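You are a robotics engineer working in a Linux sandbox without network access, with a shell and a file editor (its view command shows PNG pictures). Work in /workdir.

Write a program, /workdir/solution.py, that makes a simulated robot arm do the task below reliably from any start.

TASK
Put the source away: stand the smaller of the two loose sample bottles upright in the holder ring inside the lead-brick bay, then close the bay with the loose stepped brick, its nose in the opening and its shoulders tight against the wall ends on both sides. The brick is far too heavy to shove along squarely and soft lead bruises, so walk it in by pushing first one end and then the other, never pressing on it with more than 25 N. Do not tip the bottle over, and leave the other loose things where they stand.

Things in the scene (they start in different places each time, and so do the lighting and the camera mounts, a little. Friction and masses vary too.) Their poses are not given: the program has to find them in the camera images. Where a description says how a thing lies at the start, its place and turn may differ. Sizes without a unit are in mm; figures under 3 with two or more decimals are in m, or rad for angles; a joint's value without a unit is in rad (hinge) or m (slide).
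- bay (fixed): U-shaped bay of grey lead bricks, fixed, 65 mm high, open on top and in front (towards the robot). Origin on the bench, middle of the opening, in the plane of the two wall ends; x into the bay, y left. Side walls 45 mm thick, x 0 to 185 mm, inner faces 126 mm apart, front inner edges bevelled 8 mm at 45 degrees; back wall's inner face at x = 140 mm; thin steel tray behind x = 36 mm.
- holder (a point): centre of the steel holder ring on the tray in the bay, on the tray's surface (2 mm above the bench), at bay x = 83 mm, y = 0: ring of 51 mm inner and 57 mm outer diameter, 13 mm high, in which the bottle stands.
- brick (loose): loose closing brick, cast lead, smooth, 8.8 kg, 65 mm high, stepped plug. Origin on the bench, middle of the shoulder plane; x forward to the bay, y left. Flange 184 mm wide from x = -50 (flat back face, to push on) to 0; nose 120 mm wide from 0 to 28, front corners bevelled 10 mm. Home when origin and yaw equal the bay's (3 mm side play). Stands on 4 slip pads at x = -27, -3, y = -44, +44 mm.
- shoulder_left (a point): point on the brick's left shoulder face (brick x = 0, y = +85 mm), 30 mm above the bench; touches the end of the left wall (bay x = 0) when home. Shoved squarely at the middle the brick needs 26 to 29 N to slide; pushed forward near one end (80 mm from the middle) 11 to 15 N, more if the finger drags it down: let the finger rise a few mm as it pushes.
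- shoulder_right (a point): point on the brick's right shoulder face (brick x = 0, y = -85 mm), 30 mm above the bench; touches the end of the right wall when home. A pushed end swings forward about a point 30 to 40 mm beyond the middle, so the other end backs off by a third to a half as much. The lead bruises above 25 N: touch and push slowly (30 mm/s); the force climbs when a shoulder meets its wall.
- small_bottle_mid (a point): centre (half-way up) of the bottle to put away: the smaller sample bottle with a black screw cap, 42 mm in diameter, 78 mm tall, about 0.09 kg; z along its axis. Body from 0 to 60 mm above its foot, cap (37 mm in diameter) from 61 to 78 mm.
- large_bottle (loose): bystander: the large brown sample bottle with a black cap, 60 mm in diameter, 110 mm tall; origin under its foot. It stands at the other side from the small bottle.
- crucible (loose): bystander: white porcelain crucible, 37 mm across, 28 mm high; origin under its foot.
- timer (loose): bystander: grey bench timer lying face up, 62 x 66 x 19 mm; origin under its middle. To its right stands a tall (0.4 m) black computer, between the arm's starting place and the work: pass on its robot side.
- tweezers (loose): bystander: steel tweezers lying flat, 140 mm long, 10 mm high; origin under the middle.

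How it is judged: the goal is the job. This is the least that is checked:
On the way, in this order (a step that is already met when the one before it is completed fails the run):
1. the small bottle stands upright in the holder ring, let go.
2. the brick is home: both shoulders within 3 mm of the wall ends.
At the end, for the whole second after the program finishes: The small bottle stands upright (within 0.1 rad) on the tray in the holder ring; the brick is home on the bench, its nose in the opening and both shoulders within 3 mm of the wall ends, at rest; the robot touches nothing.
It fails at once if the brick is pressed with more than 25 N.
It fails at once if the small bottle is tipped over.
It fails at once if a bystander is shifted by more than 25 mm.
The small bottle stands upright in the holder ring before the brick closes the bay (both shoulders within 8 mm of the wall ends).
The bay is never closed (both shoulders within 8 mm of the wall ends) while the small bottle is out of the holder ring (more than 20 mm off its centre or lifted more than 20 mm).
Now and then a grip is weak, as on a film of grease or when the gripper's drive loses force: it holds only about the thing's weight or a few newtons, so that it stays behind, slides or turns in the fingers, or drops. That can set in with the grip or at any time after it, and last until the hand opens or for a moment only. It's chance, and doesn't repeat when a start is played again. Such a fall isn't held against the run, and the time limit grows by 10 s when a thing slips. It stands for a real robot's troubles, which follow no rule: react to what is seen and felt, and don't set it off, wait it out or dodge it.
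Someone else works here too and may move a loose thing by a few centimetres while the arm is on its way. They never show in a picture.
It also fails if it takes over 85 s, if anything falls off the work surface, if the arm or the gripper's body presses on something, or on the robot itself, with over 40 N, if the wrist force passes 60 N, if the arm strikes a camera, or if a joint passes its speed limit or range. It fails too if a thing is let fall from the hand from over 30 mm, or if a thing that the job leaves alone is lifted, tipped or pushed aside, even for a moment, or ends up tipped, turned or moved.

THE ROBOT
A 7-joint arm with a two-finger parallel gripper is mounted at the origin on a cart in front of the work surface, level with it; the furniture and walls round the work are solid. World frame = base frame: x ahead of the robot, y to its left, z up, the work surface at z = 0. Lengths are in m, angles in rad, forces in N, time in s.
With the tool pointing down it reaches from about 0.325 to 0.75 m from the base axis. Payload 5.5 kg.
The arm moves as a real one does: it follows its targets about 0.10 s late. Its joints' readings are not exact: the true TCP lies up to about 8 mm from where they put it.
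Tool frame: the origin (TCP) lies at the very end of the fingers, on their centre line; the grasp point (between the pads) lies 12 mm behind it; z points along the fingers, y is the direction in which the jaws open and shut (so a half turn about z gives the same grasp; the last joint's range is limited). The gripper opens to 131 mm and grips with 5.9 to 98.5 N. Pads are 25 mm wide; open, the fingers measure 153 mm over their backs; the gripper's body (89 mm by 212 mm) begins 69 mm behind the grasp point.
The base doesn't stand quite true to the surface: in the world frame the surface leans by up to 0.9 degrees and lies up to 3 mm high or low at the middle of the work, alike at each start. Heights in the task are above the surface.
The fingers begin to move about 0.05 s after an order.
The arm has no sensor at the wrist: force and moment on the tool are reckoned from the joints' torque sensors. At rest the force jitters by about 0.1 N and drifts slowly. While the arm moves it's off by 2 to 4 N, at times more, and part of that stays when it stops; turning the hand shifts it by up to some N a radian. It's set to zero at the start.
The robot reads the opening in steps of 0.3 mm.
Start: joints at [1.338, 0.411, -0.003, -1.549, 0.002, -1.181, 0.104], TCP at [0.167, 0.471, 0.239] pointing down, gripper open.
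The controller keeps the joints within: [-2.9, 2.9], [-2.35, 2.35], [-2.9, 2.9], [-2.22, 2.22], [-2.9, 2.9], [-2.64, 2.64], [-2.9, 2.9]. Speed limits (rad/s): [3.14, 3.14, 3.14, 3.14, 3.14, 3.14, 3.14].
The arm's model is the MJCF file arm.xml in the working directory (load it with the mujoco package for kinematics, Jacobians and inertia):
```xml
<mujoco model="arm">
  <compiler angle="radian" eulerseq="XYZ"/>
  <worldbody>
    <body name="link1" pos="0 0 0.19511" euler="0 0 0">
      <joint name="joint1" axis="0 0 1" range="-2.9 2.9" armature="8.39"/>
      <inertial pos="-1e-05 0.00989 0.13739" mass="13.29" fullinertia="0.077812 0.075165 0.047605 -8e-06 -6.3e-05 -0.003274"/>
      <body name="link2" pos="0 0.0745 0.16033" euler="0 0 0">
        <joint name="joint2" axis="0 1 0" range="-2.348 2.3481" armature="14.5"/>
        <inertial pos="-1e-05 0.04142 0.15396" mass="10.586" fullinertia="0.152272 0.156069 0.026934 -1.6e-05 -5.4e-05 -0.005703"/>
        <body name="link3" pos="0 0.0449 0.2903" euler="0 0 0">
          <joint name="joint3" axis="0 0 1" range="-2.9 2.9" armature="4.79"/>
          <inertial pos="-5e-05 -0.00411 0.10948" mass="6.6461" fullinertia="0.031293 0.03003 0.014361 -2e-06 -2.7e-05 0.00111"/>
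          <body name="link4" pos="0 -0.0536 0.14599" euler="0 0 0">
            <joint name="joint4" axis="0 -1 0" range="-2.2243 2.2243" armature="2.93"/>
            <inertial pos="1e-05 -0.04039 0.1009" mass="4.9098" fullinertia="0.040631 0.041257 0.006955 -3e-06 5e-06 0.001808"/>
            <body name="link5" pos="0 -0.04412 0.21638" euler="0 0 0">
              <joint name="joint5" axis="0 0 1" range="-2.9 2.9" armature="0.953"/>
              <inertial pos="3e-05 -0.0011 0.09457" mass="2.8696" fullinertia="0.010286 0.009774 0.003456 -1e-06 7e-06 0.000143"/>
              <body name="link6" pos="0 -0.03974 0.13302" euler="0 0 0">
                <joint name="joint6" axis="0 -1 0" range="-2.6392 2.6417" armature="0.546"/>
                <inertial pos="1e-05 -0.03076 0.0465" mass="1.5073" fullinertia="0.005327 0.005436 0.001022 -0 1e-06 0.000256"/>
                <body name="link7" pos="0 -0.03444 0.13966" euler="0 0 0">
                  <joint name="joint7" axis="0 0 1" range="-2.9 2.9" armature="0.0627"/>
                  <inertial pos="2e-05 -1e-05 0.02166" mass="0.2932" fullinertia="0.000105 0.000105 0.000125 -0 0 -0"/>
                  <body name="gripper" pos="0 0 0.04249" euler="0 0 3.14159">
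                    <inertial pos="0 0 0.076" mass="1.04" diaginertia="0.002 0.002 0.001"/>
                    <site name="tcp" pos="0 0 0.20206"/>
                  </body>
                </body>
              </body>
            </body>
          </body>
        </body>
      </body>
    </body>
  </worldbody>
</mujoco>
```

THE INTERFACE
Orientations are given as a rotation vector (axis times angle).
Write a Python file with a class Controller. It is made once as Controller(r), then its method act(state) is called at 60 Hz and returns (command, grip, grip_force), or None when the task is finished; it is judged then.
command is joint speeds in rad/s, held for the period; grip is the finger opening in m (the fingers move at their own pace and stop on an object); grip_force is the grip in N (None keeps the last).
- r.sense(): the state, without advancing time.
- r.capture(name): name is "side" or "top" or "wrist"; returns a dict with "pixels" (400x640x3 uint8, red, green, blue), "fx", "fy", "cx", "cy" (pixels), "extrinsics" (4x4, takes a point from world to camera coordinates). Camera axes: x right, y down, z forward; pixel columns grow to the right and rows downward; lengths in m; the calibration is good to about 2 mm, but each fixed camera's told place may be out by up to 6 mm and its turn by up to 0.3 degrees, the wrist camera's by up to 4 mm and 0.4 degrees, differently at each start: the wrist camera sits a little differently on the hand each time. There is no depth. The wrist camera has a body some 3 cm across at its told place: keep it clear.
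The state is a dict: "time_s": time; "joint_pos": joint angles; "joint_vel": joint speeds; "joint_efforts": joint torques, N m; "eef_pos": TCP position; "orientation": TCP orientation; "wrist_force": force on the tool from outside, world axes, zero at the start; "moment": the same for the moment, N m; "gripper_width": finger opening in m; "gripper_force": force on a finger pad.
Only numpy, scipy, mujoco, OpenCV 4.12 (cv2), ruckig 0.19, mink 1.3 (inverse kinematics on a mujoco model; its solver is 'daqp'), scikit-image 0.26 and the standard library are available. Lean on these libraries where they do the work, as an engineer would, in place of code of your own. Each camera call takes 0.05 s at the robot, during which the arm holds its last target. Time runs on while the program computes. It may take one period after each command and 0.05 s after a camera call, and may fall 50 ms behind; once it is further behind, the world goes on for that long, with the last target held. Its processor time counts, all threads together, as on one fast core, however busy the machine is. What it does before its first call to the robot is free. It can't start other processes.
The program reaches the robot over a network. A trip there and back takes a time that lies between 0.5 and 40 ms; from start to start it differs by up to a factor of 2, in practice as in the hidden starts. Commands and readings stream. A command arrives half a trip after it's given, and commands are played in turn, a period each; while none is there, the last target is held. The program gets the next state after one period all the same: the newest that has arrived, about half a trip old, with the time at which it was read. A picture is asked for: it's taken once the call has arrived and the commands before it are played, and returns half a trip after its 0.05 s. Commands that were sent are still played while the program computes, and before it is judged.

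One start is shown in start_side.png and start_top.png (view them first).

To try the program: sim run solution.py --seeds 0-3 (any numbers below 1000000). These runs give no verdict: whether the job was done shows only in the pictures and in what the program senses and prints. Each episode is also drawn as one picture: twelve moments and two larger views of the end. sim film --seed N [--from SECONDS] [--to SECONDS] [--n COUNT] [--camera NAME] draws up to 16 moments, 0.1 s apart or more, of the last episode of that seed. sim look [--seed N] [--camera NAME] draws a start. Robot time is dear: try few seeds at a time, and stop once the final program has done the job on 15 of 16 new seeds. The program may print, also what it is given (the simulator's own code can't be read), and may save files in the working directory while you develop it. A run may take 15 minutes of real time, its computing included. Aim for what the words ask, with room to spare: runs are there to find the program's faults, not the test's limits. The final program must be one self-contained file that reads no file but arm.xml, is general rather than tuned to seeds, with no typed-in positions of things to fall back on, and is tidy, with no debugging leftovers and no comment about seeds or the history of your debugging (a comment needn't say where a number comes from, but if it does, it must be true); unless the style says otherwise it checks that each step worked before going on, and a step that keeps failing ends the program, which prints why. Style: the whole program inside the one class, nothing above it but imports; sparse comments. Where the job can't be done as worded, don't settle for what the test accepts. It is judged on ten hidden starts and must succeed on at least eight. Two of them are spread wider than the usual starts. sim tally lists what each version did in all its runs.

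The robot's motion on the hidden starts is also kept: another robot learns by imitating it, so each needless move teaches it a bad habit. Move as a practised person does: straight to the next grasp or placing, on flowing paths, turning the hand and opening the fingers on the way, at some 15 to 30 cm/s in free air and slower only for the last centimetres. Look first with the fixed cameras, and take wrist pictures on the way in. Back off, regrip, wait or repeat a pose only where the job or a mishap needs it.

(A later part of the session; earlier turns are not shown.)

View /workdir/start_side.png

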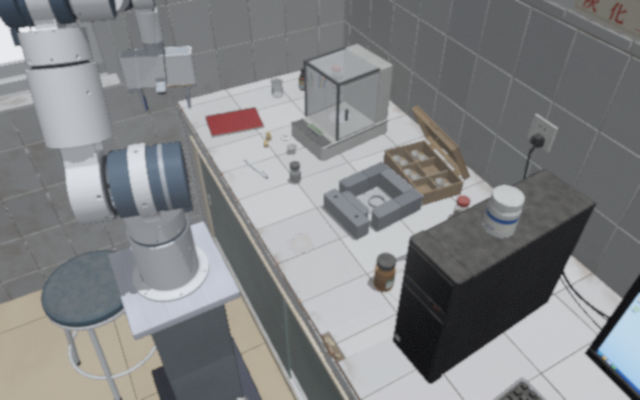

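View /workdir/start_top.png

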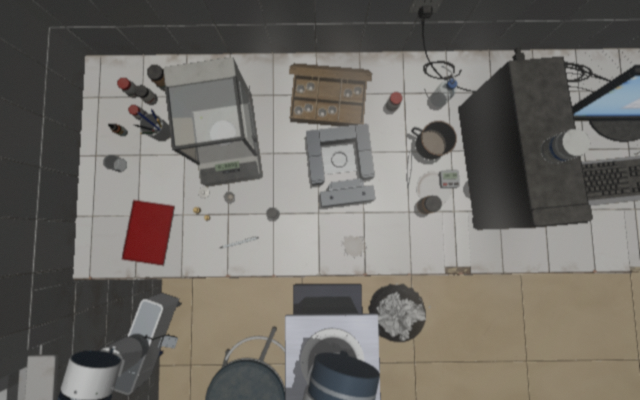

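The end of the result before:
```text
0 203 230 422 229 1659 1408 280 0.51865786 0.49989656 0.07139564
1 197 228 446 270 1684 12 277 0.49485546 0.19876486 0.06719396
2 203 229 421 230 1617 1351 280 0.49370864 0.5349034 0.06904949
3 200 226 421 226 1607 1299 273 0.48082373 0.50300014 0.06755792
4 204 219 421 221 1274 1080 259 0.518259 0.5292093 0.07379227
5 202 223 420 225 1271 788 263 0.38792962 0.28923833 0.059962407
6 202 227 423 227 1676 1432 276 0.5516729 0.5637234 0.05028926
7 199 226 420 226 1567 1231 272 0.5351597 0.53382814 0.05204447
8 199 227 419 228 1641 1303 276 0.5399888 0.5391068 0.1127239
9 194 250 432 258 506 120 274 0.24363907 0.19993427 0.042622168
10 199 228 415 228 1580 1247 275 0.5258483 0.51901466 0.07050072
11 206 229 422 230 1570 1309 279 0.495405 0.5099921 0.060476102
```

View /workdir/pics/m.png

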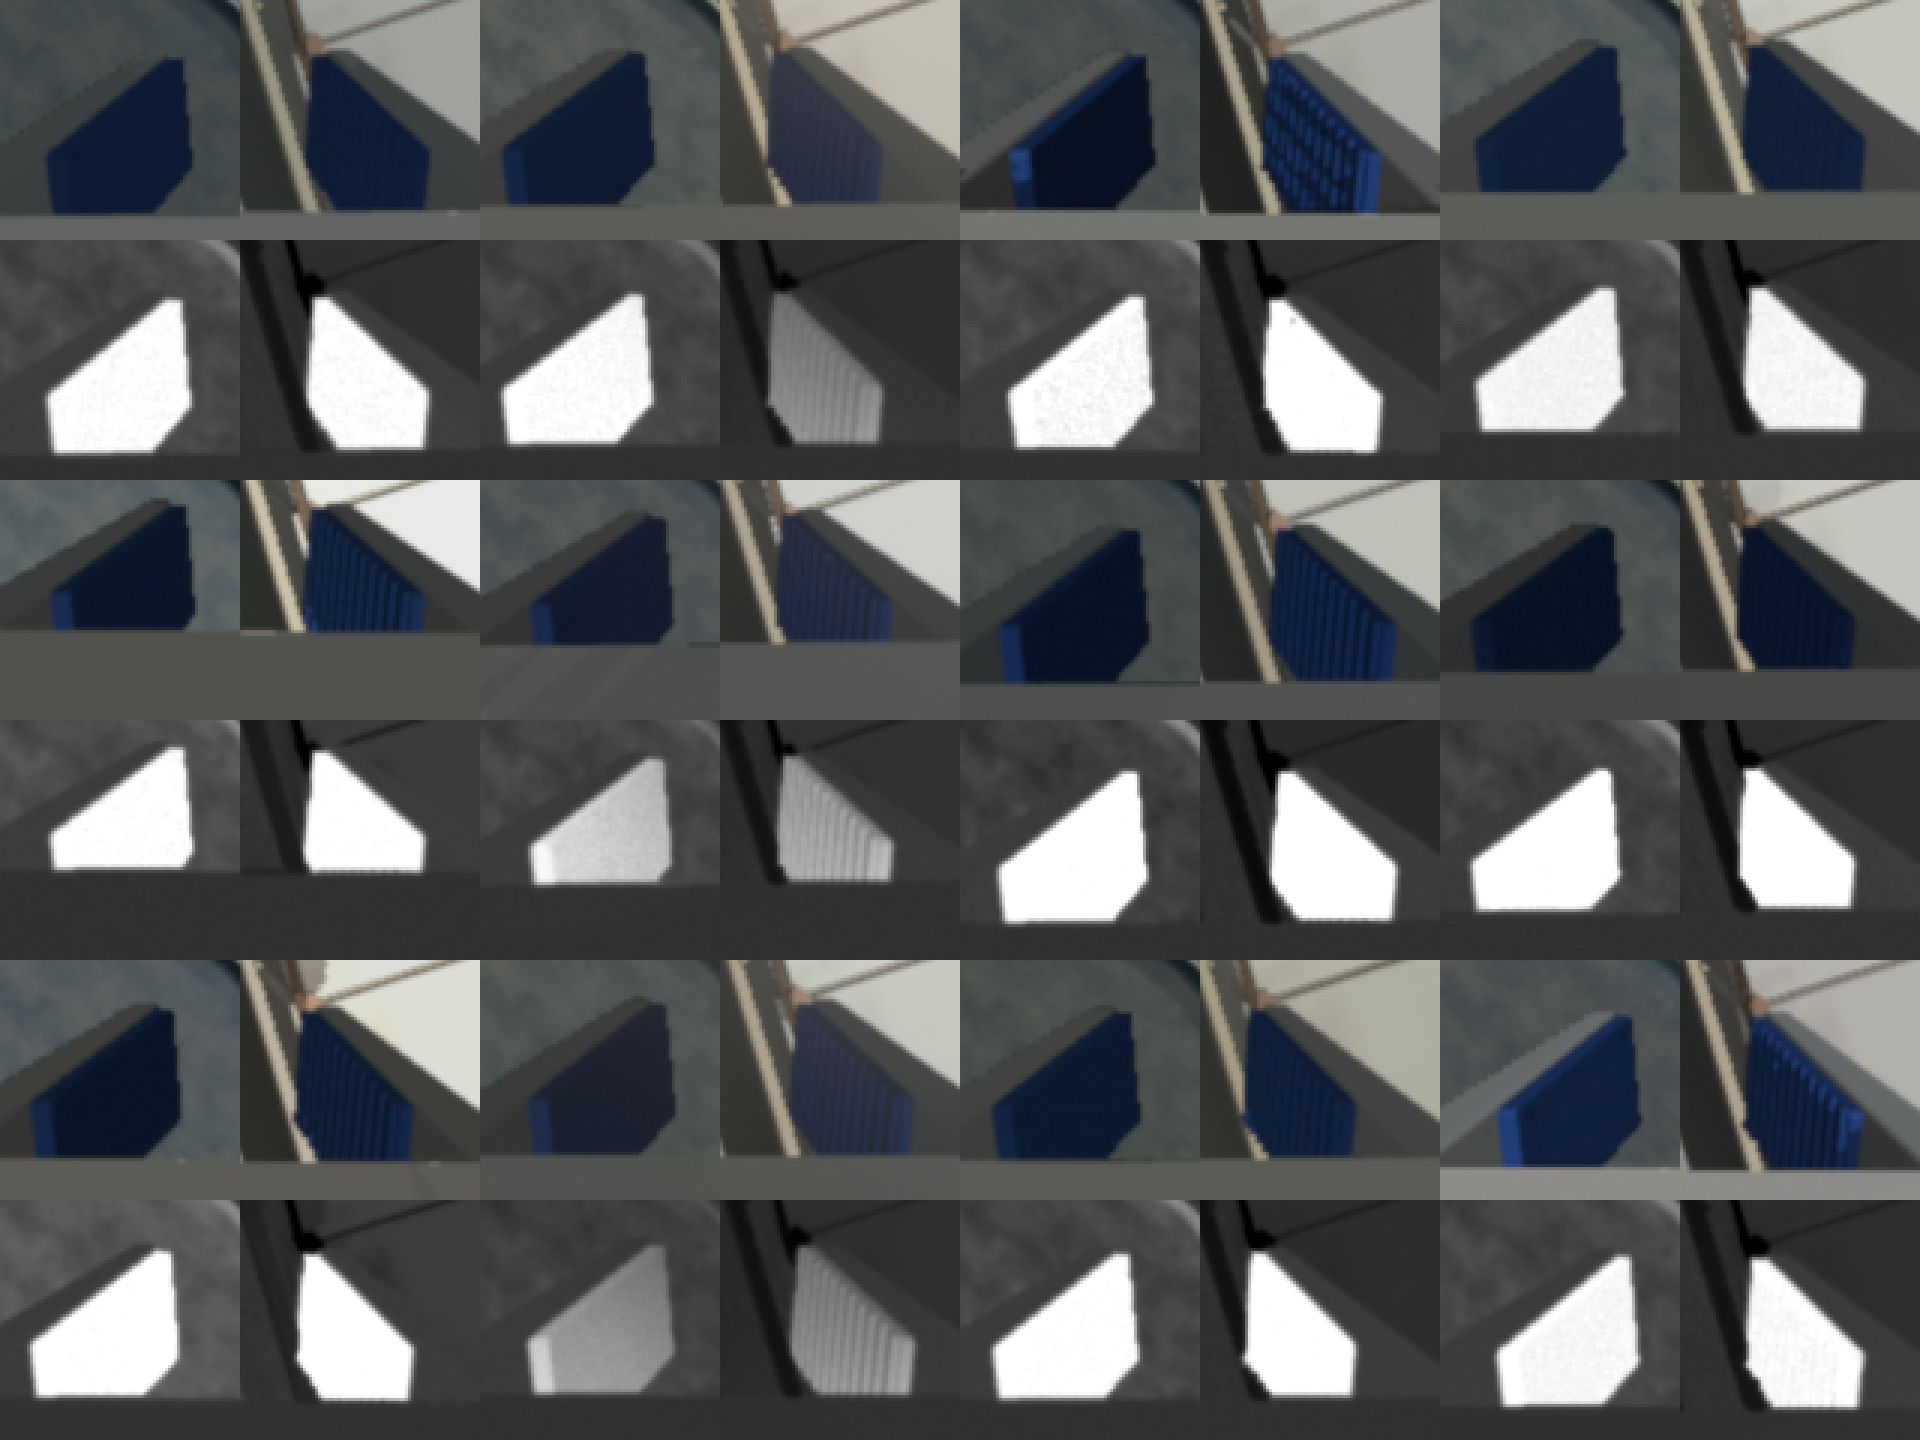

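```bash
cd /workdir; cat > solution.py <<'E'
from collections import deque

import cv2
import mink
import mujoco
import numpy as np
import ruckig
from scipy.spatial.transform import Rotation
from skimage.feature import peak_local_max


class Controller:
    """Stands the small bottle in the holder ring, then walks the brick home.

    The job is a generator that yields once per control period. A hand pose is
    (x, y, z, yaw, lean); a thing's pose is (x, y, z, roll, pitch, yaw).
    """

    DT = 1 / 60
    BAY = np.array([(0, 71), (0, 108), (185, 108), (185, -108), (0, -108), (0, -71),
                    (8, -63), (140, -63), (140, 63), (8, 63)]) / 1000
    BRICK = np.array([(-50, 92), (0, 92), (0, 60), (18, 60), (28, 50), (28, -50),
                      (18, -60), (0, -60), (0, -92), (-50, -92)]) / 1000
    LEAD_TOP = 0.065
    HOLDER = np.array([0.083, 0, 0.002])
    BOTTLE_WIDTH, BOTTLE_TOP, CAP_RADIUS, CAP_BOTTOM = 0.042, 0.078, 0.0185, 0.061
    WIDE, READY, RELEASED = 0.131, 0.085, 0.066     # finger openings
    GRASP_HEIGHT, CARRY_HEIGHT, PUSH_HEIGHT = 0.033, 0.100, 0.022
    FINGER = np.array([0.012, 0.070])               # pushing edge of an open finger, in the hand
    PUSH_POINT = np.array([-0.050, 0.079])          # on the brick
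    PIVOT = np.array([-0.015, -0.042])              # on the brick, when its left end is pushed
    PUSH_LIMIT = 19.0
    CLEAR_ROWS = 258                                # below this row the wrist camera sees the hand

    def __init__(self, r):
        self.r = r
        model = mujoco.MjModel.from_xml_path("arm.xml")
        self.arm = mink.Configuration(model)
        self.reach = mink.FrameTask("tcp", "site", position_cost=1.0, orientation_cost=0.1)
        self.posture = mink.PostureTask(model, cost=[0, 0, 0.004, 0, 0, 0, 0])
        self.posture.set_target(np.zeros(7))
        self.limits = [mink.ConfigurationLimit(model, min_distance_from_limits=0.02),
                       mink.VelocityLimit(model, {f"joint{i}": 2.2 for i in range(1, 8)})]
        self.otg = ruckig.Ruckig(5, self.DT)
        self.plan = ruckig.InputParameter(5)
        self.step = ruckig.OutputParameter(5)
        self.bay_edges = self.outline(self.BAY)
        holes = [self.circle(radius, self.LEAD_TOP, 20) + [-0.025, y, 0, 0, 0, 0]
                 for y in (-0.055, 0.055) for radius in (0.0032, 0.006)]
        self.brick_edges = np.vstack([self.outline(self.BRICK), *holes])

        self.state = r.sense()
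        self.arm.update(self.state["joint_pos"])
        self.plan.current_position = self.hand()
        self.move(self.hand())
        self.sent = deque([self.arm.q] * 12, maxlen=12)
        self.forces = deque(maxlen=8)
        self.opening, self.squeeze = self.WIDE, 15.0
        self.touching = False
        self.mount_error = np.zeros(3)
        self.job = self.run()

    def act(self, state):
        self.state = state
        self.forces.append(state["wrist_force"])
        try:
            next(self.job)
        except StopIteration:
            return None
        return self.servo(), self.opening, self.squeeze

    # The job

    def run(self):
        try:
            self.survey()
            yield from self.stow_bottle()
            yield from self.close_bay()
            print("Done: the bottle is in the holder and the bay is closed.")
        except RuntimeError as error:
            print(f"Stopped: {error}.")
            self.drive(np.zeros(5))
            yield from self.wait(0.4)

    def survey(self):
        top = self.look("top")
        centre = np.array([0.09, 0, 0, 0, 0, 0])
        bay = self.search(top, self.bay_edges - centre, np.array([0.6, 0, 0, 0, 0, 0]),
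                          0.24, np.arange(-0.6, 0.61, 0.06), 0.004)
        bay[:2] -= self.turn(bay[5]) @ centre[:2]
        self.bay, fit = self.refine(top, self.bay_edges, bay, (0.02, 0.001, 0.003, 0.2), (2, 1.5))
        if fit < 0.5:
            raise RuntimeError("the bay was not found")
        self.brick = self.search_brick(top, 0.003)
        self.computer = self.find_computer(top)
        self.bottle = self.find_bottle(top, np.array([0.52, 0, 0]), (0.24, 0.56), 0.002)
        if self.bottle is None:
            raise RuntimeError("the small bottle was not found")
        self.calibrate_wrist()

    def stow_bottle(self):
        for _ in range(4):
            if (yield from self.pick()) and (yield from self.place()):
                return
            yield from self.regain_bottle()
            if self.in_holder(self.bottle):
                return
        raise RuntimeError("the bottle could not be stood in the holder")

    def pick(self):
        self.opening = self.READY
        yield from self.swing_to(self.grasp_pose(0.135))
        yield from self.until(lambda: self.remaining() < 0.05)
        for _ in range(4):
            seen = self.sight_bottle(0.08)
            if seen is None:
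                return False
            shift = np.linalg.norm((seen - self.bottle)[:2])
            self.bottle = seen
            hover = self.grasp_pose(0.105)
            if shift < 0.006 and np.abs(self.pose() - hover)[[0, 1, 3, 4]].max() < 0.012:
                break
            self.move(hover, 0.2)
            yield from self.until(lambda: self.remaining() < 0.003)
        else:
            return False
        self.move(self.grasp_pose(self.GRASP_HEIGHT), 0.15, together=False)
        yield from self.arrive(0.003)
        self.opening = 0.0
        yield from self.until(lambda: self.state["gripper_width"] < self.BOTTLE_WIDTH + 0.002, 1.0)
        yield from self.wait(0.12)
        return abs(self.state["gripper_width"] - self.BOTTLE_WIDTH) < 0.004

    def grasp_pose(self, height):
        """The hand pose over the bottle that is least turned yet clear of its neighbours."""
        lead = [self.place2(self.bay, self.BAY), self.place2(self.brick, self.BRICK)]
        corners = np.array([(x, y) for x in (-1, 0, 1) for y in (-1, 1)])
        options = []
        for lean in (0.0, 0.2):
            for offset in np.linspace(-np.pi / 2, np.pi / 2, 13):
                frame = np.array([*self.bottle, 0, 0, self.bay[5] + offset])
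                fingers = self.place2(frame, corners * [0.013, self.READY / 2 + 0.011])
                body = self.place2(frame, np.vstack([corners * [0.045, 0.106] + [0.07 * lean, 0],
                                                     [0.085 + 0.17 * lean, 0]]))
                lack = sum(max(0, 0.012 - self.clearance(fingers, wall)) for wall in lead)
                lack += max(0, 0.025 - self.clearance(body, self.computer))
                options.append((300 * lack + abs(offset) + 3 * lean, frame[5], lean))
        _, yaw, lean = min(options)
        xy = self.bottle[:2] - self.turn(yaw) @ [0.012 * lean, 0]
        return np.array([*xy, self.bottle[2] + height, yaw, lean])

    def place(self):
        grasp = self.pose()
        self.foot = self.to_hand(self.bottle) * [1, 0, 1]
        yaw = grasp[3] if grasp[4] > 0.1 else self.bay[5]
        above = self.hand_for_foot(self.CARRY_HEIGHT, yaw, grasp[4])
        self.move([*grasp[:2], above[2], *grasp[3:]], 0.25)
        if not (yield from self.carry(lambda: self.pose()[2] > grasp[2] + 0.045)):
            return False
        self.move(above, 0.28, together=False)
        if not (yield from self.carry(lambda: self.remaining() < 0.01)):
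            return False
        for _ in range(3):
            for height, speed in ((0.030, 0.15), (0.004, 0.035)):
                if not self.sight_holder():
                    return False
                self.move(self.hand_for_foot(height, yaw, grasp[4]), speed, together=False)
                if height > 0.02 and not (yield from self.carry(lambda: self.remaining() < 0.002)):
                    return False
            yield from self.touch_down()
            if (self.from_hand(self.foot) - self.holder())[2] < 0.007:
                break
            self.move(self.pose() + [0, 0, 0.02, 0, 0], 0.1)
            yield from self.arrive()
        else:
            raise RuntimeError("the bottle keeps landing on the ring")
        self.bottle = self.holder()
        self.opening = self.RELEASED
        yield from self.until(lambda: self.state["gripper_width"] > self.BOTTLE_WIDTH + 0.004, 1.0)
        self.move([*self.pose()[:2], self.bay[2] + 0.115, *self.pose()[3:]], 0.25)
        yield from self.until(lambda: self.remaining() < 0.012)
        seen = self.sight_bottle(0.03)
        return seen is not None and self.in_holder(seen)

    def carry(self, done):
        """Goes on until done(); returns False as soon as the bottle has left the fingers."""
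        yield from self.until(lambda: done() or not self.holding())
        return self.holding()

    def holding(self):
        return self.state["gripper_width"] > 2 * self.CAP_RADIUS - 0.004

    def touch_down(self):
        rest = np.mean(self.forces, axis=0)[2]
        self.touching = True

        def pressed():
            return self.state["wrist_force"][2] - rest > 4

        yield from self.until(lambda: pressed() or self.remaining() < 0.001)
        if not pressed():
            self.move(self.pose() - [0, 0, 0.012, 0, 0], 0.01)
            yield from self.until(lambda: pressed() or self.remaining() < 1e-4)
        self.move([*self.pose()[:2], self.hand()[2], *self.pose()[3:]], 0.05, brisk=True)
        yield from self.wait(0.1)
        self.touching = False

    def hand_for_foot(self, height, yaw, lean):
        """The hand pose that puts the held bottle's foot at a height over the holder."""
        offset = self.attitude(yaw, lean) @ self.foot
        return np.array([*(self.holder() + [0, 0, height] - offset), yaw, lean])

    def holder(self):
        return self.place3(self.bay, self.HOLDER)

    def in_holder(self, foot):
        return np.linalg.norm((foot - self.holder())[:2]) < 0.008 and (foot - self.holder())[2] < 0.008

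    def regain_bottle(self):
        raise RuntimeError("bottle lost")

    def close_bay(self):
        self.move([*self.place2(self.bay, np.array([-0.11, 0])), self.bay[2] + 0.115, self.bay[5], 0],
                  0.28, together=False)
        yield from self.until(lambda: self.pose()[2] > self.bay[2] + 0.105)
        self.opening = self.WIDE
        yield from self.until(lambda: self.remaining() < 0.02)
        self.sight_brick(anew=True)
        left, right = self.gaps()
        side = 1 if left > right else -1
        self.finger = self.FINGER.copy()
        start = self.push_pose(side, 0.009)
        self.move(start + [0, 0, 0.065, 0, 0], 0.2)
        yield from self.until(lambda: self.remaining() < 0.008)
        self.move(start, 0.15, together=False)
        yield from self.until(lambda: self.remaining() < 0.02)
        self.sight_brick()
        self.move(self.push_pose(side, 0.006), 0.1)
        yield from self.arrive()
        self.tare = np.mean(self.forces, axis=0)
        yield from self.walk(side)
        self.move(self.pose() + [*(self.turn(self.bay[5]) @ [-0.03, 0]), 0, 0, 0], 0.12)
        yield from self.arrive(0.003)
        self.sight_brick()
        if self.gaps().max() > 0.003:
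            raise RuntimeError("the brick is not home after walking it in")

    def walk(self, side):
        limit, stalled = self.PUSH_LIMIT, 0
        for _ in range(20):
            before = self.gaps()
            blocked = yield from self.stroke(side, limit)
            self.sight_brick()
            gaps = self.gaps()
            moved = np.abs(gaps - before).max()
            if blocked and gaps.max() < 0.002 and moved < 0.003:
                return
            stalled = stalled + 1 if moved < 0.001 else 0
            if stalled > 5:
                break
            limit = self.PUSH_LIMIT + min(stalled, 2)
            side = -side
            self.move(self.push_pose(side, 0.002), 0.08)
            yield from self.arrive()
            rest = np.mean(list(self.forces)[-4:], axis=0)
            if np.linalg.norm(rest - self.tare) < 3:
                self.tare = (self.tare + rest) / 2
        raise RuntimeError("the brick will not go home within the allowed force")

    def push_pose(self, side, standoff):
        """One open finger just behind an end of the brick, the other turned well clear."""
        mirror = np.array([1, side])
        yaw = self.brick[5] - side * 0.06
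        finger = self.place2(self.brick, (self.PUSH_POINT - [standoff, 0]) * mirror)
        xy = finger - self.turn(yaw) @ (self.finger * mirror)
        return np.array([*xy, self.bay[2] + self.PUSH_HEIGHT, yaw, -0.03])

    def stroke(self, side, limit):
        """Swings one end of the brick forward; returns whether it ran up against the bay."""
        mirror = np.array([1, side])
        face = self.place2(self.brick, self.PUSH_POINT * mirror)
        pivot = self.place2(self.brick, self.PIVOT * mirror)
        lever = self.PUSH_POINT[1] - self.PIVOT[1]
        room = self.room_to_swing(side, pivot) * lever
        off_centre = self.local2(self.bay, self.place2(self.brick, np.array([-0.01, 0])))[1]
        steer = np.clip(-1500 * off_centre, -4.5, 4.5)
        start = self.hand()
        self.touching = True
        for _ in range(round(8 / self.DT)):
            hand = self.hand()
            arm = self.turn(hand[3]) @ (self.finger * mirror)
            travel = (hand[:2] + arm - face) @ self.turn(self.brick[5])[:, 0]
            axes = self.turn(self.brick[5] - side * max(travel, 0) / lever)
            push = self.tare - np.mean(list(self.forces)[-2:], axis=0)
            ahead, aside = push[:2] @ axes
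            load = np.linalg.norm(push)
            if load > limit or travel > min(room + 0.025, 0.05):
                break
            free = travel < room - 0.007 and limit == self.PUSH_LIMIT
            speed = np.clip((limit + 2 - load) * (0.003 if free else 0.0017), 0, 0.025 if free else 0.014)
            grip = np.clip(ahead / 10, 0, 1)
            # The finger follows the end's arc, leans the brick towards the bay's middle and rises.
            sideways = grip * (0.28 * side * speed + 0.0008 * (grip * steer - aside))
            drift = side * ((hand[:2] + arm - pivot) @ axes[:, 1]) - lever
            if abs(drift) > 0.007 and side * sideways * drift > 0:
                sideways = 0
            rise = 0.0005 * grip * (1.5 - push[2]) * (hand[2] < start[2] + 0.012)
            spin = -side * grip * speed / lever
            xy = axes @ [speed, sideways] - spin * np.array([-arm[1], arm[0]])
            self.drive([*xy, rise, spin, 0])
            yield
        self.move(self.pose() - [*(0.003 * axes[:, 0]), 0, 0, 0], 0.06, brisk=True)
        yield from self.wait(0.1)
        return load > limit

    def room_to_swing(self, side, pivot):
        """The angle through which the brick can turn about the pivot before it meets the bay."""
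        bay = self.place2(self.bay, self.BAY)
        brick = self.place2(self.brick, self.BRICK)
        ends = self.place2(self.bay, self.BAY[[0, 5, 6, 9]])
        last = np.inf
        for angle in np.arange(0, 0.6, 0.01):
            swung = (brick - pivot) @ self.turn(-side * angle).T + pivot
            gap = min(self.clearance(swung, bay), self.clearance(ends, swung))
            if gap < 0.001 and gap < last < np.inf:
                break
            last = gap
        return angle

    def gaps(self):
        shoulders = self.place2(self.brick, np.array([(0, 0.085), (0, -0.085)]))
        return -self.local2(self.bay, shoulders)[:, 0]

    # Motion

    def move(self, goal, speed=0.28, together=True, brisk=False):
        """Heads for a hand pose; unless together, the height goes at its own pace."""
        way = np.abs(np.asarray(goal)[:2] - self.pose()[:2])
        share = np.clip(way / max(np.linalg.norm(way), 1e-6), 0.5, 1)
        timed, own = ruckig.Synchronization.Phase, ruckig.Synchronization.No
        self.plan.control_interface = ruckig.ControlInterface.Position
        self.plan.per_dof_synchronization = [timed, timed, timed if together else own, timed, timed]
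        self.plan.target_position = goal
        self.plan.target_velocity = np.zeros(5)
        self.plan.max_velocity = [*(speed * share), speed, 1.5, 0.6]
        self.plan.max_acceleration = np.array([1, 1, 1, 5, 3]) * (2.0 if brisk else 0.9)
        self.plan.max_jerk = np.array([1, 1, 1, 6, 4]) * (100.0 if brisk else 8.0)

    def drive(self, velocity):
        self.move(self.pose(), brisk=True)
        self.plan.control_interface = ruckig.ControlInterface.Velocity
        self.plan.target_velocity = velocity

    def swing_to(self, goal):
        """Heads for a far goal, bowing out where the straight way passes too near the base."""
        way = goal - self.pose()
        share = -self.pose()[:2] @ way[:2] / max(way[:2] @ way[:2], 1e-6)
        via = self.pose() + share * way
        if 0 < share < 1 and np.linalg.norm(via[:2]) < 0.38:
            via[:2] *= 0.42 / np.linalg.norm(via[:2])
            self.move(via)
            yield from self.until(lambda: self.remaining() < 0.11)
        self.move(goal)

    def servo(self):
        self.otg.update(self.plan, self.step)
        self.step.pass_to_input(self.plan)
        pose = self.pose()
        self.reach.set_target(mink.SE3.from_rotation_and_translation(
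            mink.SO3.from_matrix(self.attitude(*pose[3:])), pose[:3]))
        speeds = mink.solve_ik(self.arm, [self.reach, self.posture], self.DT, "daqp",
                               damping=1e-6, limits=self.limits)
        self.arm.integrate_inplace(speeds, self.DT)
        self.sent.append(self.arm.q)
        if self.touching:
            return speeds
        # Trim the steady error: the joints should lie on the path sent a moment ago.
        old, new, joints = self.sent[0], self.sent[6], self.state["joint_pos"]
        way = new - old
        error = old + np.clip((joints - old) @ way / (way @ way + 1e-9), 0, 1) * way - joints
        return speeds + np.clip(error, -0.01, 0.01) * 2.5 / (1 + np.linalg.norm(way) / 0.03)

    def until(self, done, timeout=8.0):
        end = self.state["time_s"] + timeout
        while not done() and self.state["time_s"] < end:
            yield

    def wait(self, seconds):
        for _ in range(round(seconds / self.DT)):
            yield

    def arrive(self, tolerance=0.0015):
        yield from self.until(lambda: self.remaining() < 1e-4)
        yield from self.until(lambda: np.linalg.norm((self.hand() - self.pose())[:3]) < tolerance, 0.25)

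    def remaining(self):
        way = self.plan.target_position - self.pose()
        return np.linalg.norm(way * [1, 1, 1, 0.07, 0.07])

    def pose(self):
        """The commanded hand pose."""
        return np.array(self.plan.current_position)

    def hand(self):
        """The measured hand pose."""
        x_axis = self.hand_axes()[:, 0]
        return np.array([*self.state["eef_pos"], np.arctan2(x_axis[1], x_axis[0]), -np.arcsin(x_axis[2])])

    def hand_axes(self):
        return Rotation.from_rotvec(self.state["orientation"]).as_matrix()

    def to_hand(self, point):
        return (point - self.state["eef_pos"]) @ self.hand_axes()

    def from_hand(self, point):
        return point @ self.hand_axes().T + self.state["eef_pos"]

    # Seeing

    def look(self, name):
        view = dict(self.r.capture(name))
        view["log"] = np.log(cv2.cvtColor(view["pixels"], cv2.COLOR_RGB2GRAY).astype(np.float32) + 10)
        view["rows"] = self.CLEAR_ROWS if name == "wrist" else len(view["log"])
        view["extrinsics"] = np.array(view["extrinsics"])
        if name == "wrist":
            view["extrinsics"][:3, 3] += self.mount_error
        return view

    def calibrate_wrist(self):
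        """Finds how the wrist camera really sits from where the blue finger pads appear."""
        view = self.look("wrist")
        colour = view["pixels"] / view["pixels"][330:].mean(axis=(0, 1))
        blue = (colour[..., 2] - colour[..., 0]) / (colour[..., 2] + colour[..., 0] + 0.1)
        blue = np.clip(blue, 0.09, 0.18).astype(np.float32)
        pads = np.zeros(blue.shape, np.uint8)
        half = self.state["gripper_width"] / 2
        for side in (-1, 1):
            corners = np.array([(x, side * y, z) for x in (-0.011, 0.011)
                                for y in (half, half + 0.002) for z in (-0.001, -0.038)])
            pixels = np.int32(self.project(view, self.from_hand(corners)) * 16)
            cv2.fillConvexPoly(pads, cv2.convexHull(pixels), 255, cv2.LINE_AA, 4)
        match = cv2.matchTemplate(blue[195:265, 135:485], np.float32(pads[210:250, 150:470]),
                                  cv2.TM_CCOEFF_NORMED)
        _, score, _, shift = cv2.minMaxLoc(match)
        if score > 0.6:
            self.mount_error = np.append(np.array(shift) - 15, 0) * 0.17 / view["fx"]
        self.camera = np.linalg.inv(view["extrinsics"])
        self.camera = np.vstack([self.hand_axes().T @ self.camera[:3], [0, 0, 0, 1]])
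        self.camera[:3, 3] -= self.state["eef_pos"] @ self.hand_axes() + self.camera[:3, :3] @ self.mount_error

    def find_computer(self, view):
        """Outline on the bench of the largest black thing."""
        step = 0.004
        image, ground = self.flatten(view, np.array([0.6, 0, 0]), (0.3, 0.8), step)
        black = np.uint8(image < np.percentile(image, 70) - 1.0)
        black = cv2.morphologyEx(black, cv2.MORPH_OPEN, np.ones((13, 13)))
        contours, _ = cv2.findContours(black, cv2.RETR_EXTERNAL, cv2.CHAIN_APPROX_SIMPLE)
        if not contours:
            return None
        columns, rows = max(contours, key=cv2.contourArea)[:, 0].T
        return ground[rows, columns, :2]

    def find_bottle(self, view, near, spread, step):
        """Foot of the upright bottle whose dark round cap shows best around a point."""
        image, ground = self.flatten(view, near + [0, 0, self.BOTTLE_TOP], spread, step)
        slope = self.slope(view, image, ground)
        slope /= np.sqrt(np.abs(slope) ** 2 + 0.6 ** 2)
        rim = self.circle(self.CAP_RADIUS, 0, 48)
        half = round(self.CAP_RADIUS / step) + 1
        match = self.correlate(slope, rim[:, :2] / step + half, rim[:, 3] + 1j * rim[:, 4], half)
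        core = cv2.blur(image, (half, half))[half:-half, half:-half]
        peaks = peak_local_max(match, half // 2, threshold_abs=0.5, num_peaks=12, exclude_border=False)
        if not len(peaks):
            return None
        row, column = max(peaks, key=lambda p: match[p[0], p[1]] - 0.4 * core[p[0], p[1]])
        return ground[row + half, column + half] - [0, 0, self.BOTTLE_TOP]

    def refine_bottle(self, view, foot, leeway, reaches):
        """Fits the cap's silhouette: its lower rim on the side that faces the camera, else its top."""
        rim = self.circle(self.CAP_RADIUS, self.BOTTLE_TOP - 0.0005, 60)
        eye = np.linalg.inv(view["extrinsics"])[:3, 3]
        rim[((eye - foot - rim[:, :3]) * rim[:, 3:]).sum(axis=1) > 0, 2] = self.CAP_BOTTOM
        pose, fit = self.refine(view, rim, np.append(foot, [0, 0, 0]), (0.02, leeway, 1e-4, 1e-4),
                                reaches, dark=True)
        return pose[:3], fit

    def sight_bottle(self, spread):
        view = self.look("wrist")
        foot = self.find_bottle(view, self.bottle, (spread + 0.02,) * 2, 0.0015)
        if foot is None:
            return None
        foot, fit = self.refine_bottle(view, foot, 0.004, (4, 3, 2))
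        return foot if fit > 0.5 else None

    def sight_holder(self):
        """Measures the bay and the held bottle in one picture; False if the bottle is not seen."""
        view = self.look("wrist")
        bay = self.search(view, self.bay_edges, self.bay, 0.016, self.bay[5] + np.array([-0.02, 0, 0.02]), 0.002)
        bay, fit = self.refine(view, self.bay_edges, bay, (0.02, 0.005, 0.008, 0.1), (5, 3, 2))
        if fit < 0.4:
            raise RuntimeError("the bay was not seen from above")
        self.bay = bay
        hand = np.linalg.inv(self.camera @ view["extrinsics"])
        foot, fit = self.refine_bottle(view, hand[:3, :3] @ self.foot + hand[:3, 3], 0.004, (8, 4, 2))
        self.foot = (foot - hand[:3, 3]) @ hand[:3, :3]
        return fit > 0.4

    def search_brick(self, view, step):
        guess = self.bay.copy()
        guess[:2] = self.place2(self.bay, np.array([-0.04, 0]))
        return self.search(view, self.brick_edges, guess, 0.05, self.bay[5] + np.arange(-0.48, 0.49, 0.04), step)

    def sight_brick(self, anew=False):
        view = self.look("wrist")
        brick = self.search_brick(view, 0.002)
        self.brick, fit = self.refine(view, self.brick_edges, brick, (0.02, 0.004, 0.008, 0.2), (5, 3, 2))
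        if fit < 0.4:
            raise RuntimeError("the brick was not seen")
        self.bay, _ = self.refine(view, self.bay_edges, self.bay, (0.002, 0.001, 0.002, 0.002), (4, 3, 2))

    def search(self, view, edges, pose, spread, yaws, step):
        """Coarse pose, by matching edge directions over a range of places and turns."""
        half = int(np.linalg.norm(edges[:, :2], axis=1).max() / step) + 2
        image, ground = self.flatten(view, pose[:3] + [0, 0, self.LEAD_TOP], (spread + half * step,) * 2, step)
        slope = self.slope(view, image, ground)
        field = cv2.GaussianBlur(self.pairs(slope ** 2 / (np.abs(slope) ** 2 + 0.3 ** 2)), (0, 0), 0.7)
        field = field[..., 0] + 1j * field[..., 1]
        normals = edges[:, 3] + 1j * edges[:, 4]
        matches = np.array([self.correlate(field, edges[:, :2] @ self.turn(yaw).T / step + half,
                                           (normals * np.exp(1j * yaw)) ** 2, half) for yaw in yaws])
        best, row, column = np.unravel_index(matches.argmax(), matches.shape)
        return np.array([*ground[row + half, column + half, :2], *pose[2:5], yaws[best]])

    def refine(self, view, edges, pose, leeway, reaches, dark=False):
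        """Pulls model edges onto the picture's; returns the pose and the share of edges that agree.

        leeway is the expected error of the given pose: sideways, in height, in tilt and in yaw.
        """
        scale = np.array(leeway)[[0, 0, 1, 2, 2, 3]]
        change = np.zeros(6)
        points = edges[:, :3]

        def pixels(delta, offset=0.0):
            return self.project(view, self.place3(pose + delta * scale, points + offset))

        for reach in reaches:
            at = pixels(change)
            along = pixels(change, 0.001 * np.cross([0, 0, 1], edges[:, 3:])) - at
            along /= np.linalg.norm(along, axis=1, keepdims=True)
            across = along @ self.turn(np.pi / 2).T
            offsets = np.arange(-reach - 1, reach + 1.01, 0.25)
            line = at[:, None] + offsets[:, None] * across[:, None]
            profile = sum(self.sample(view, line + k * along[:, None]) for k in (-1, 0, 1)) / 3
            jump = profile[:, 6:] - profile[:, :-6]
            jump = np.maximum(jump, 0) if dark else np.abs(jump)
            offsets, middle = offsets[4:-4], jump[:, 1:-1]
            peak = (middle >= jump[:, 2:]) & (middle > jump[:, :-2])
            strength = peak * np.tanh(middle / 0.15) * np.exp(-0.5 * (offsets / reach) ** 2)
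            visible = ((at > 3) & (at < [view["log"].shape[1] - 3, view["rows"]])).all(axis=1)
            weight = strength.max(axis=1) * visible
            miss = offsets[strength.argmax(axis=1)]
            slopes = np.array([((pixels(change + 1e-3 * e) - at) * across).sum(axis=1) for e in np.eye(6)]).T * 1e3
            delta = np.zeros(6)
            for _ in range(6):
                trust = weight / (1 + ((slopes @ delta - miss) / (0.25 * reach)) ** 2)
                delta = np.linalg.solve((slopes.T * trust) @ slopes + 2 * np.eye(6),
                                        slopes.T @ (trust * miss) - 2 * change)
            change += delta
        agree = (weight > 0.15) & (np.abs(slopes @ delta - miss) < 0.8)
        return pose + change * scale, agree.sum() / max(visible.sum(), 10)

    def flatten(self, view, centre, spread, step):
        """The picture laid out on a level plane, and the world point of each cell."""
        x, y = (np.arange(-round(s / step), round(s / step) + 1) * step for s in spread)
        ground = np.stack(np.meshgrid(x, y, [0.0], indexing="ij"), axis=-1)[:, :, 0] + centre
        return cv2.GaussianBlur(self.sample(view, self.project(view, ground)), (0, 0), 0.7), ground

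    def slope(self, view, image, ground):
        """Brightness gradient of a flattened picture as x + iy, zero where the hand hides it."""
        clear = self.project(view, ground)[..., 1] < view["rows"]
        return (cv2.Sobel(image, -1, 0, 1) + 1j * cv2.Sobel(image, -1, 1, 0)) * clear

    def correlate(self, field, cells, directions, half):
        template = np.zeros((2 * half + 1,) * 2, complex)
        np.add.at(template, tuple(np.round(cells).astype(int).T), directions / len(cells))
        return cv2.matchTemplate(self.pairs(field), self.pairs(template), cv2.TM_CCORR)

    @staticmethod
    def pairs(field):
        return np.dstack([field.real, field.imag]).astype(np.float32)

    @staticmethod
    def sample(view, pixels):
        return cv2.remap(view["log"], np.float32(pixels), None, cv2.INTER_LINEAR,
                         borderMode=cv2.BORDER_REPLICATE)

    @staticmethod
    def project(view, points):
        seen = points @ view["extrinsics"][:3, :3].T + view["extrinsics"][:3, 3]
        return seen[..., :2] / seen[..., 2:] * [view["fx"], view["fy"]] + [view["cx"], view["cy"]]

    # Geometry

    def outline(self, polygon):
        """Points and outward normals along the rounded top edge of a lead shape."""
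        rounding, rows = 0.0007, []
        for a, b in zip(polygon, np.roll(polygon, -1, axis=0)):
            length = np.linalg.norm(b - a)
            normal = self.turn(np.pi / 2) @ (b - a) / length
            for point in np.linspace(a, b, int(length / 0.004) + 1)[1:-1]:
                rows.append([*(point - rounding * normal), self.LEAD_TOP - rounding, *normal, 0])
        return np.array(rows)

    @staticmethod
    def circle(radius, height, count):
        angles = np.linspace(0, 2 * np.pi, count, endpoint=False)
        normals = np.column_stack([np.cos(angles), np.sin(angles), np.zeros(count)])
        return np.hstack([radius * normals + [0, 0, height], normals])

    @staticmethod
    def clearance(points, polygon):
        if polygon is None:
            return np.inf
        contour = np.float32(polygon * 1000)
        return -max(cv2.pointPolygonTest(contour, tuple(p * 1000), True) for p in points) / 1000

    @staticmethod
    def turn(angle):
        return np.array([[np.cos(angle), -np.sin(angle)], [np.sin(angle), np.cos(angle)]])

    @staticmethod
    def attitude(yaw, lean):
        return Rotation.from_euler("xyz", [np.pi, lean, yaw]).as_matrix()

    @staticmethod
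    def place3(pose, points):
        return Rotation.from_euler("xyz", pose[3:]).apply(points) + pose[:3]

    def place2(self, pose, points):
        return points @ self.turn(pose[5]).T + pose[:2]

    def local2(self, pose, points):
        return (points - pose[:2]) @ self.turn(pose[5])
E
cat > offl.py <<'E'
import pickle,numpy as np,time,sys,cv2,glob
from solution import Controller
np.set_printoptions(precision=1,suppress=True,linewidth=200)
class R:
    def __init__(s,f): s.st,s.c=pickle.load(open(f,'rb'))
    def sense(s): return s.st
    def capture(s,n): return s.c[n]
me=[]
for i in range(12):
    c=Controller(R(f'd/start{i}.pk'));t=time.process_time();c.survey();t=time.process_time()-t
    t2=time.process_time();g=c.grasp_pose(.1);t2=time.process_time()-t2
    print(i,c.bay[[0,1,5]]*1e3,c.local2(c.bay,c.brick[:2])*1e3,round(c.brick[5]-c.bay[5],2),c.bottle*1e3,c.mount_error*1e3,g[3:].round(2).tolist(),round(c.clearance(c.bottle[None,:2],c.computer),3),f'{t:.2f} {t2:.3f}');me.append(c.mount_error)
print(np.mean(me,0)*1e3,c.camera*1e3)
E
python offl.py
```

```text
0 [ 523.4    1.7 -125.3] [-28.5   4.5] 0.08 [ 728. -410.    0.] [1.6 1.6 0. ] [1.45, 0.2] 0.074 0.13 0.002
1 [589.8 -54.9 104.1] [-31.   -0.9] -0.04 [ 452. -476.    0.] [-2.7  1.1  0. ] [1.67, 0.2] 0.02 0.12 0.002
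2 [ 598.1    0.4 -101.1] [-31.3   3.9] -0.16 [ 454. -486.    0.] [0.5 2.1 0. ] [-0.36, 0.0] 0.018 0.12 0.002
3 [589.6   1.9  23.4] [-34.   -0.1] -0.12 [ 454. -494.    0.] [ 0.5 -1.1  0. ] [1.59, 0.2] 0.014 0.13 0.002
4 [593.2 -48.8 -54.5] [-33.8  -2.7] -0.16 [ 448. -486.    0.] [ 1.1 -3.7  0. ] [-0.32, 0.0] 0.014 0.13 0.002
5 [ 613.3   16.9 -108.9] [-30.7  -2. ] -0.12 [ 718. -406.    0.] [ 0.5 -1.6  0. ] [1.46, 0.2] 0.074 0.14 0.002
6 [573.3 -90.5 -24.3] [-28.1   3.3] -0.08 [ 730. -414.    0.] [ 1.6 -0.5  0. ] [1.55, 0.2] 0.074 0.15 0.002
7 [492.3 -38.3 -64.8] [-34.4   6.4] 0.12 [ 460. -488.    0.] [-0.5 -0.5  0. ] [-0.33, 0.0] 0.016 0.13 0.002
8 [575.5  19.8  67. ] [-28.   -0.8] -0.04 [ 454. -488.    0.] [-1.1  0.   0. ] [1.64, 0.2] 0.02 0.14 0.002
9 [618.1 -48.4  63.8] [-30.4   8.4] 0.16 [ 460. -488.    0.] [1.1 0.  0. ] [1.63, 0.2] 0.012 0.14 0.002
10 [518.5 -27.9 -88.7] [-30.5  -5.2] 0.12 [ 720. -406.    0.] [-2.1  1.6  0. ] [1.48, 0.2] 0.074 0.14 0.002
11 [ 487.9 -102.5 -113.6] [-34.7   6.6] -0.12 [ 446. -488.    0.] [1.6 2.1 0. ] [-0.38, 0.0] 0.016 0.14 0.002
[0.2 0.1 0. ] [[  -0.6 -974.4 -225.    69. ]
 [1000.    -0.6   -0.4    6.1]
 [   0.3 -225.   974.4 -182. ]
 [   0.     0.     0.  1000. ]]
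```

```bash
cd /workdir; python - <<'E'
s=open('solution.py').read()
a=s.index("        self.camera = np.linalg.inv(view");b=s.index("    def find_computer")
s=s[:a]+'''        hand = np.eye(4)
        hand[:3] = np.column_stack([self.hand_axes(), self.state["eef_pos"]])
        self.hand_to_camera = view["extrinsics"] @ hand
        self.hand_to_camera[:3, 3] += self.mount_error

'''+s[b:]
s=s.replace('hand = np.linalg.inv(self.camera @ view["extrinsics"])','hand = np.linalg.solve(view["extrinsics"], self.hand_to_camera)')
s=s.replace('''        core = cv2.blur(image, (half, half))[half:-half, half:-half]
''','''        pale = np.maximum(cv2.blur(image, (half, half)) - np.percentile(image, 80) + 0.75, 0)
        match -= 0.5 * pale[half:-half, half:-half]
''')
s=s.replace('''        peaks = peak_local_max(match, half // 2, threshold_abs=0.5, num_peaks=12, exclude_border=False)
        if not len(peaks):
            return None
        row, column = max(peaks, key=lambda p: match[p[0], p[1]] - 0.4 * core[p[0], p[1]])
''','''        _, score, _, (column, row) = cv2.minMaxLoc(match)
        if score < 0.45:
            return None
''').replace("from skimage.feature import peak_local_max\n","")
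open('solution.py','w').write(s)
E
python offl.py
cat > local.py <<'E'
# own planar stand-in for the brick walk: compliant hand, lag, noisy force
import numpy as np,mujoco,sys
from collections import deque
from scipy.spatial.transform import Rotation as Rot
from solution import Controller
def prism(name,p): return f'<mesh name="{name}" vertex="{" ".join(f"{x/1e3} {y/1e3} {z}" for x,y in p for z in (.0006,.065))}"/>'
def model(mu,muw,muf):
    wl=[(0,71),(0,108),(185,108),(185,63),(8,63)]
    return mujoco.MjModel.from_xml_string(f'''<mujoco><option timestep=".001" cone="elliptic" impratio="10" integrator="implicitfast"/><default><geom solref=".005 1"/></default><asset>{prism("l",wl)}{prism("r",[(x,-y) for x,y in wl])}{prism("n",[(0,60),(18,60),(28,50),(28,-50),(18,-60),(0,-60)])}</asset>
<worldbody><geom type="plane" size="1 1 1" friction="{mu}" priority="1"/><geom type="mesh" mesh="l" pos=".55 0 0" friction="{muw}" priority="1"/><geom type="mesh" mesh="r" pos=".55 0 0" friction="{muw}" priority="1"/>
<body name="b"><freejoint/><inertial pos="-.0153 0 .0325" mass="8.8" diaginertia=".025 .007 .026"/><geom type="box" size=".025 .092 .0322" pos="-.025 0 .0328"/><geom type="mesh" mesh="n"/>
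{"".join(f'<geom size=".004" pos="{x} {y} .004"/>' for x in(-.027,-.003) for y in(-.044,.044))}</body>
<body name="h" gravcomp="1"><joint type="slide" axis="1 0 0"/><joint type="slide" axis="0 1 0"/><joint type="slide" axis="0 0 1"/><joint axis="0 0 1"/><inertial pos="0 0 0" mass="3" diaginertia=".06 .06 .06"/>
<geom name="f0" size=".004" pos=".008 .07 .004" friction="{muf}" priority="2"/><geom name="f1" size=".004" pos=".008 -.07 .004" friction="{muf}" priority="2"/></body></worldbody></mujoco>''')
class C(Controller):
    def __init__(s,seed,wide=1,over={}):
        g=s.g=np.random.default_rng(seed);s.par=(g.uniform(.3,.34),g.uniform(.25,.7),g.uniform(.5,1.1))
        s.m=model(*s.par);s.d=mujoco.MjData(s.m)
        while 1:
            x,y,a=g.uniform(-.04-.01*(wide-1),-.026),g.uniform(-.008,.008)*wide,g.uniform(-.16,.16)*wide
            s.d.qpos[:]=[.55+x,y,0,np.cos(a/2),0,0,np.sin(a/2),.44,0,.115,0];mujoco.mj_forward(s.m,s.d)
            if not any(c.geom1 in(1,2) or c.geom2 in(1,2) for c in s.d.contact):break
        s.init=(x,y,a);s.F=np.zeros(3);s.hist=deque([s.d.qpos[7:].copy()]*3,3);s.tg=s.d.qpos[7:].copy();s.peak=0;s.n=0;s.obs=deque(maxlen=2);s.err=g.normal(0,.0007,2);s.tr=[]
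        super().__init__(s);s.bay=np.array([.55,0,0,0,0,0.]);s.job=s.close_bay()
    def sense(s):
        q=s.d.qpos[7:];s.obs.append(dict(time_s=s.d.time,joint_pos=np.zeros(7),eef_pos=q[:3].copy(),orientation=Rot.from_euler('xz',[np.pi,q[3]]).as_rotvec(),wrist_force=s.F+s.g.normal(0,.6,3)));return s.obs[0]
    def true(s): q=s.d.qpos;return np.array([q[0],q[1],0,0,0,2*np.arctan2(q[6],q[3])])
    def sight_brick(s,anew=0):
        for _ in range(7):s.sim(s.pose())
        s.brick=s.true()+[*(s.err*.5+s.g.normal(0,.0003,2)),0,0,0,s.g.normal(0,.002)];s.n+=1
        s.tr.append((np.round((s.true()[[0,1,5]]-[.55,0,0])*1e3,1).tolist(),round(s.d.time,1),round(float(s.peak),1)))
    def servo(s):
        s.otg.update(s.plan,s.step);s.step.pass_to_input(s.plan);s.sim(s.pose())
    def sim(s,p):
        s.hist.append(p[:4].copy());K=np.array([2400,3000,8000,120]);D=np.array([120,140,250,4]);F=np.zeros(3);f=np.zeros(6)
        for i in range(17):
            v=(s.hist[0]-s.tg)/.06;s.tg+=v*.001;s.d.qfrc_applied[6:]=K*(s.tg-s.d.qpos[7:])-D*s.d.qvel[6:];mujoco.mj_step(s.m,s.d);F+=s.d.qfrc_constraint[6:9]/17
        s.peak=max(s.peak,np.linalg.norm(F+s.F)/2);s.F=F
    def go(s):
        try:
            while s.act(s.sense()) is not None: pass
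            r='ok'
        except RuntimeError as e:r=str(e)[:30]
        s.brick=s.true();return r
def one(a):
    c=C(*a);r=c.go();return a[0],r,np.round(c.init,3).tolist(),np.round(c.par,2).tolist(),round(c.d.time,1),c.n-3,round(float(c.peak),1),np.round(c.gaps()*1e3,1).tolist(),c.tr
if __name__=='__main__':
    from multiprocessing import Pool
    R=Pool(4).map(one,[(i,float(sys.argv[2])) for i in range(int(sys.argv[1]))])
    for r in R:
        if len(R)<=12 or r[1]!='ok' or r[6]>23.5: print(*r[:8]);print('    ',r[8][1:9]) if len(sys.argv)>3 else 0
    print('ok',np.mean([r[1]=='ok' for r in R]),'time',np.mean([r[4] for r in R]),'n',np.mean([r[5] for r in R]),'peak',np.percentile([r[6] for r in R],[50,90,100]),'gap',np.percentile([max(r[7]) for r in R],[50,90,100]))
E
time python local.py 8 1 v
```

```text
0 [ 523.4    1.7 -125.3] [-28.5   4.5] 0.08 [ 576. -302.    0.] [1.6 1.6 0. ] [-0.13, 0.0] 0.194 0.19 0.002
1 [589.8 -54.9 104.1] [-31.   -0.9] -0.04 [522. 206.   0.] [-2.7  1.1  0. ] [0.1, 0.0] 0.692 0.13 0.002
2 [ 598.1    0.4 -101.1] [-31.3   3.9] -0.16 [ 578. -348.    0.] [0.5 2.1 0. ] [-0.1, 0.0] 0.146 0.13 0.002
3 [589.6   1.9  23.4] [-34.   -0.1] -0.12 [ 464. -220.    0.] [ 0.5 -1.1  0. ] [0.02, 0.0] 0.288 0.13 0.002
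4 [593.2 -48.8 -54.5] [-33.8  -2.7] -0.16 [ 548. -198.    0.] [ 1.1 -3.7  0. ] [-0.32, 0.0] 0.297 0.13 0.002
5 [ 613.3   16.9 -108.9] [-30.7  -2. ] -0.12 [536. 278.   0.] [ 0.5 -1.6  0. ] [-0.11, 0.0] 0.769 0.13 0.002
6 [573.3 -90.5 -24.3] [-28.1   3.3] -0.08 [ 544. -286.    0.] [ 1.6 -0.5  0. ] [-0.02, 0.0] 0.216 0.13 0.002
7 [492.3 -38.3 -64.8] [-34.4   6.4] 0.12 [428. 162.   0.] [-0.5 -0.5  0. ] [-0.06, 0.0] 0.666 0.13 0.002
8 [575.5  19.8  67. ] [-28.   -0.8] -0.04 [ 440. -440.    0.] [-1.1  0.   0. ] [1.64, 0.2] 0.068 0.13 0.002
9 [618.1 -48.4  63.8] [-30.4   8.4] 0.16 [ 582. -248.    0.] [1.1 0.  0. ] [0.06, 0.0] 0.244 0.13 0.002
10 [518.5 -27.9 -88.7] [-30.5  -5.2] 0.12 [520. 218.   0.] [-2.1  1.6  0. ] [-0.09, 0.0] 0.712 0.14 0.002
11 [ 487.9 -102.5 -113.6] [-34.7   6.6] -0.12 [514. 338.   0.] [1.6 2.1 0. ] [-0.11, 0.0] 0.836 0.14 0.002
0 ok [-0.04, 0.005, 0.132] [0.33, 0.37, 0.52] 15.6 5 20.2 [0.0, 0.9]
     [([-39.8, 5.0, 132.1], 1.0, 0.0), ([-23.8, -1.8, -261.4], 4.6, 19.8), ([-8.9, 1.1, 97.2], 7.9, 19.8), ([-3.3, -0.4, -35.8], 10.9, 20.2), ([-1.2, 0.1, 13.3], 13.0, 20.2), ([-0.4, -0.1, -4.9], 14.9, 20.2), ([-0.4, -0.1, -4.9], 15.6, 20.2)]
1 ok [-0.027, -0.003, -0.025] [0.32, 0.68, 0.59] 13.5 5 20.8 [0.7, 0.0]
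     [([-26.7, -3.0, -24.5], 1.0, 0.0), ([-17.8, 1.0, 195.1], 3.7, 19.4), ([-6.7, -1.6, -72.9], 6.8, 20.5), ([-2.5, -0.4, 27.3], 8.8, 20.5), ([-0.9, -0.8, -10.1], 10.9, 20.8), ([-0.3, -0.6, 3.7], 12.8, 20.8), ([-0.3, -0.6, 3.7], 13.5, 20.8)]
2 ok [-0.039, 0.002, 0.073] [0.31, 0.38, 0.99] 14.7 5 20.6 [0.0, 0.9]
     [([-38.7, 1.6, 73.1], 1.0, 0.0), ([-24.8, -4.6, -272.8], 4.2, 19.9), ([-8.9, -0.9, 97.3], 7.7, 19.9), ([-3.3, -2.3, -36.4], 10.1, 20.0), ([-1.2, -1.6, 13.3], 12.1, 20.4), ([-0.4, -1.8, -4.9], 14.0, 20.6), ([-0.5, -1.8, -4.9], 14.7, 20.6)]
3 the brick will not go home wit [-0.032, -0.006, -0.021] [0.3, 0.36, 0.98] 24.1 10 22.6 [0.6, 13.8]
     [([-31.8, -6.5, -21.4], 1.0, 0.0), ([-21.5, -1.4, 235.9], 3.9, 20.5), ([-8.1, -3.6, -88.2], 7.4, 20.5), ([-7.5, -3.5, -73.4], 9.3, 20.5), ([-7.3, -3.5, -79.0], 11.2, 20.5), ([-7.3, -3.5, -78.7], 13.0, 20.5), ([-7.2, -3.5, -78.8], 14.7, 20.5), ([-7.2, -3.5, -78.6], 16.5, 21.1)]
4 the brick will not go home wit [-0.039, 0.002, -0.04] [0.34, 0.48, 1.09] 20.9 8 22.7 [14.8, 0.6]
     [([-38.9, 1.7, -39.5], 1.0, 0.0), ([-26.1, 6.6, 287.5], 4.2, 20.2), ([-12.1, 3.8, -31.8], 7.4, 20.2), ([-7.7, 4.1, 84.2], 10.2, 20.5), ([-7.7, 4.1, 83.9], 11.9, 20.5), ([-7.7, 4.1, 84.0], 13.7, 21.8), ([-7.7, 4.1, 83.7], 15.5, 21.8), ([-7.7, 4.1, 83.8], 17.3, 22.5)]
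5 the brick will not go home wit [-0.036, -0.007, -0.037] [0.33, 0.61, 0.81] 22.5 9 22.3 [0.5, 13.9]
     [([-36.0, -7.1, -37.3], 1.0, 0.0), ([-24.0, -1.3, 263.6], 4.1, 20.1), ([-9.2, -3.9, -100.7], 7.8, 20.1), ([-7.8, -3.5, -66.5], 9.8, 20.2), ([-7.3, -3.5, -79.2], 11.6, 20.2), ([-7.3, -3.5, -78.9], 13.3, 20.2), ([-7.3, -3.5, -79.0], 15.2, 21.3), ([-7.3, -3.5, -78.8], 17.0, 22.0)]
6 the brick will not go home wit [-0.035, 0.008, 0.042] [0.32, 0.4, 0.72] 20.5 8 22.6 [15.2, 0.6]
     [([-34.8, 7.8, 42.5], 1.0, 0.0), ([-22.9, 2.1, -252.1], 4.2, 20.0), ([-8.6, 4.5, 94.0], 8.1, 20.1), ([-8.1, 4.4, 81.9], 9.9, 20.1), ([-8.0, 4.4, 86.6], 11.6, 20.8), ([-7.9, 4.4, 86.3], 13.4, 21.4), ([-7.9, 4.3, 86.4], 15.1, 22.2), ([-7.9, 4.3, 86.1], 16.9, 22.2)]
7 the brick will not go home wit [-0.037, -0.003, 0.12] [0.33, 0.65, 0.97] 20.2 8 22.4 [0.7, 17.2]
     [([-36.8, -3.2, 119.5], 1.0, 0.0), ([-22.5, -7.7, -247.1], 4.3, 19.7), ([-12.2, -5.7, -12.3], 7.1, 19.7), ([-9.0, -5.6, -97.8], 9.6, 19.8), ([-9.0, -5.6, -97.6], 11.3, 20.2), ([-9.0, -5.6, -97.7], 13.1, 21.1), ([-9.0, -5.6, -97.5], 14.9, 21.9), ([-9.0, -5.5, -97.6], 16.6, 22.0)]
ok 0.375 time 19.0 n 7.25 peak [22.35 22.63 22.7 ] gap [13.85 15.8  17.2 ]
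Traceback (most recent call last):
  File "/workdir/offl.py", line 13, in <module>
    print(np.mean(me,0)*1e3,c.camera*1e3)
                            ^^^^^^^^
AttributeError: 'Controller' object has no attribute 'camera'

real	0m1.826s
user	0m5.494s
sys	0m0.117s
```

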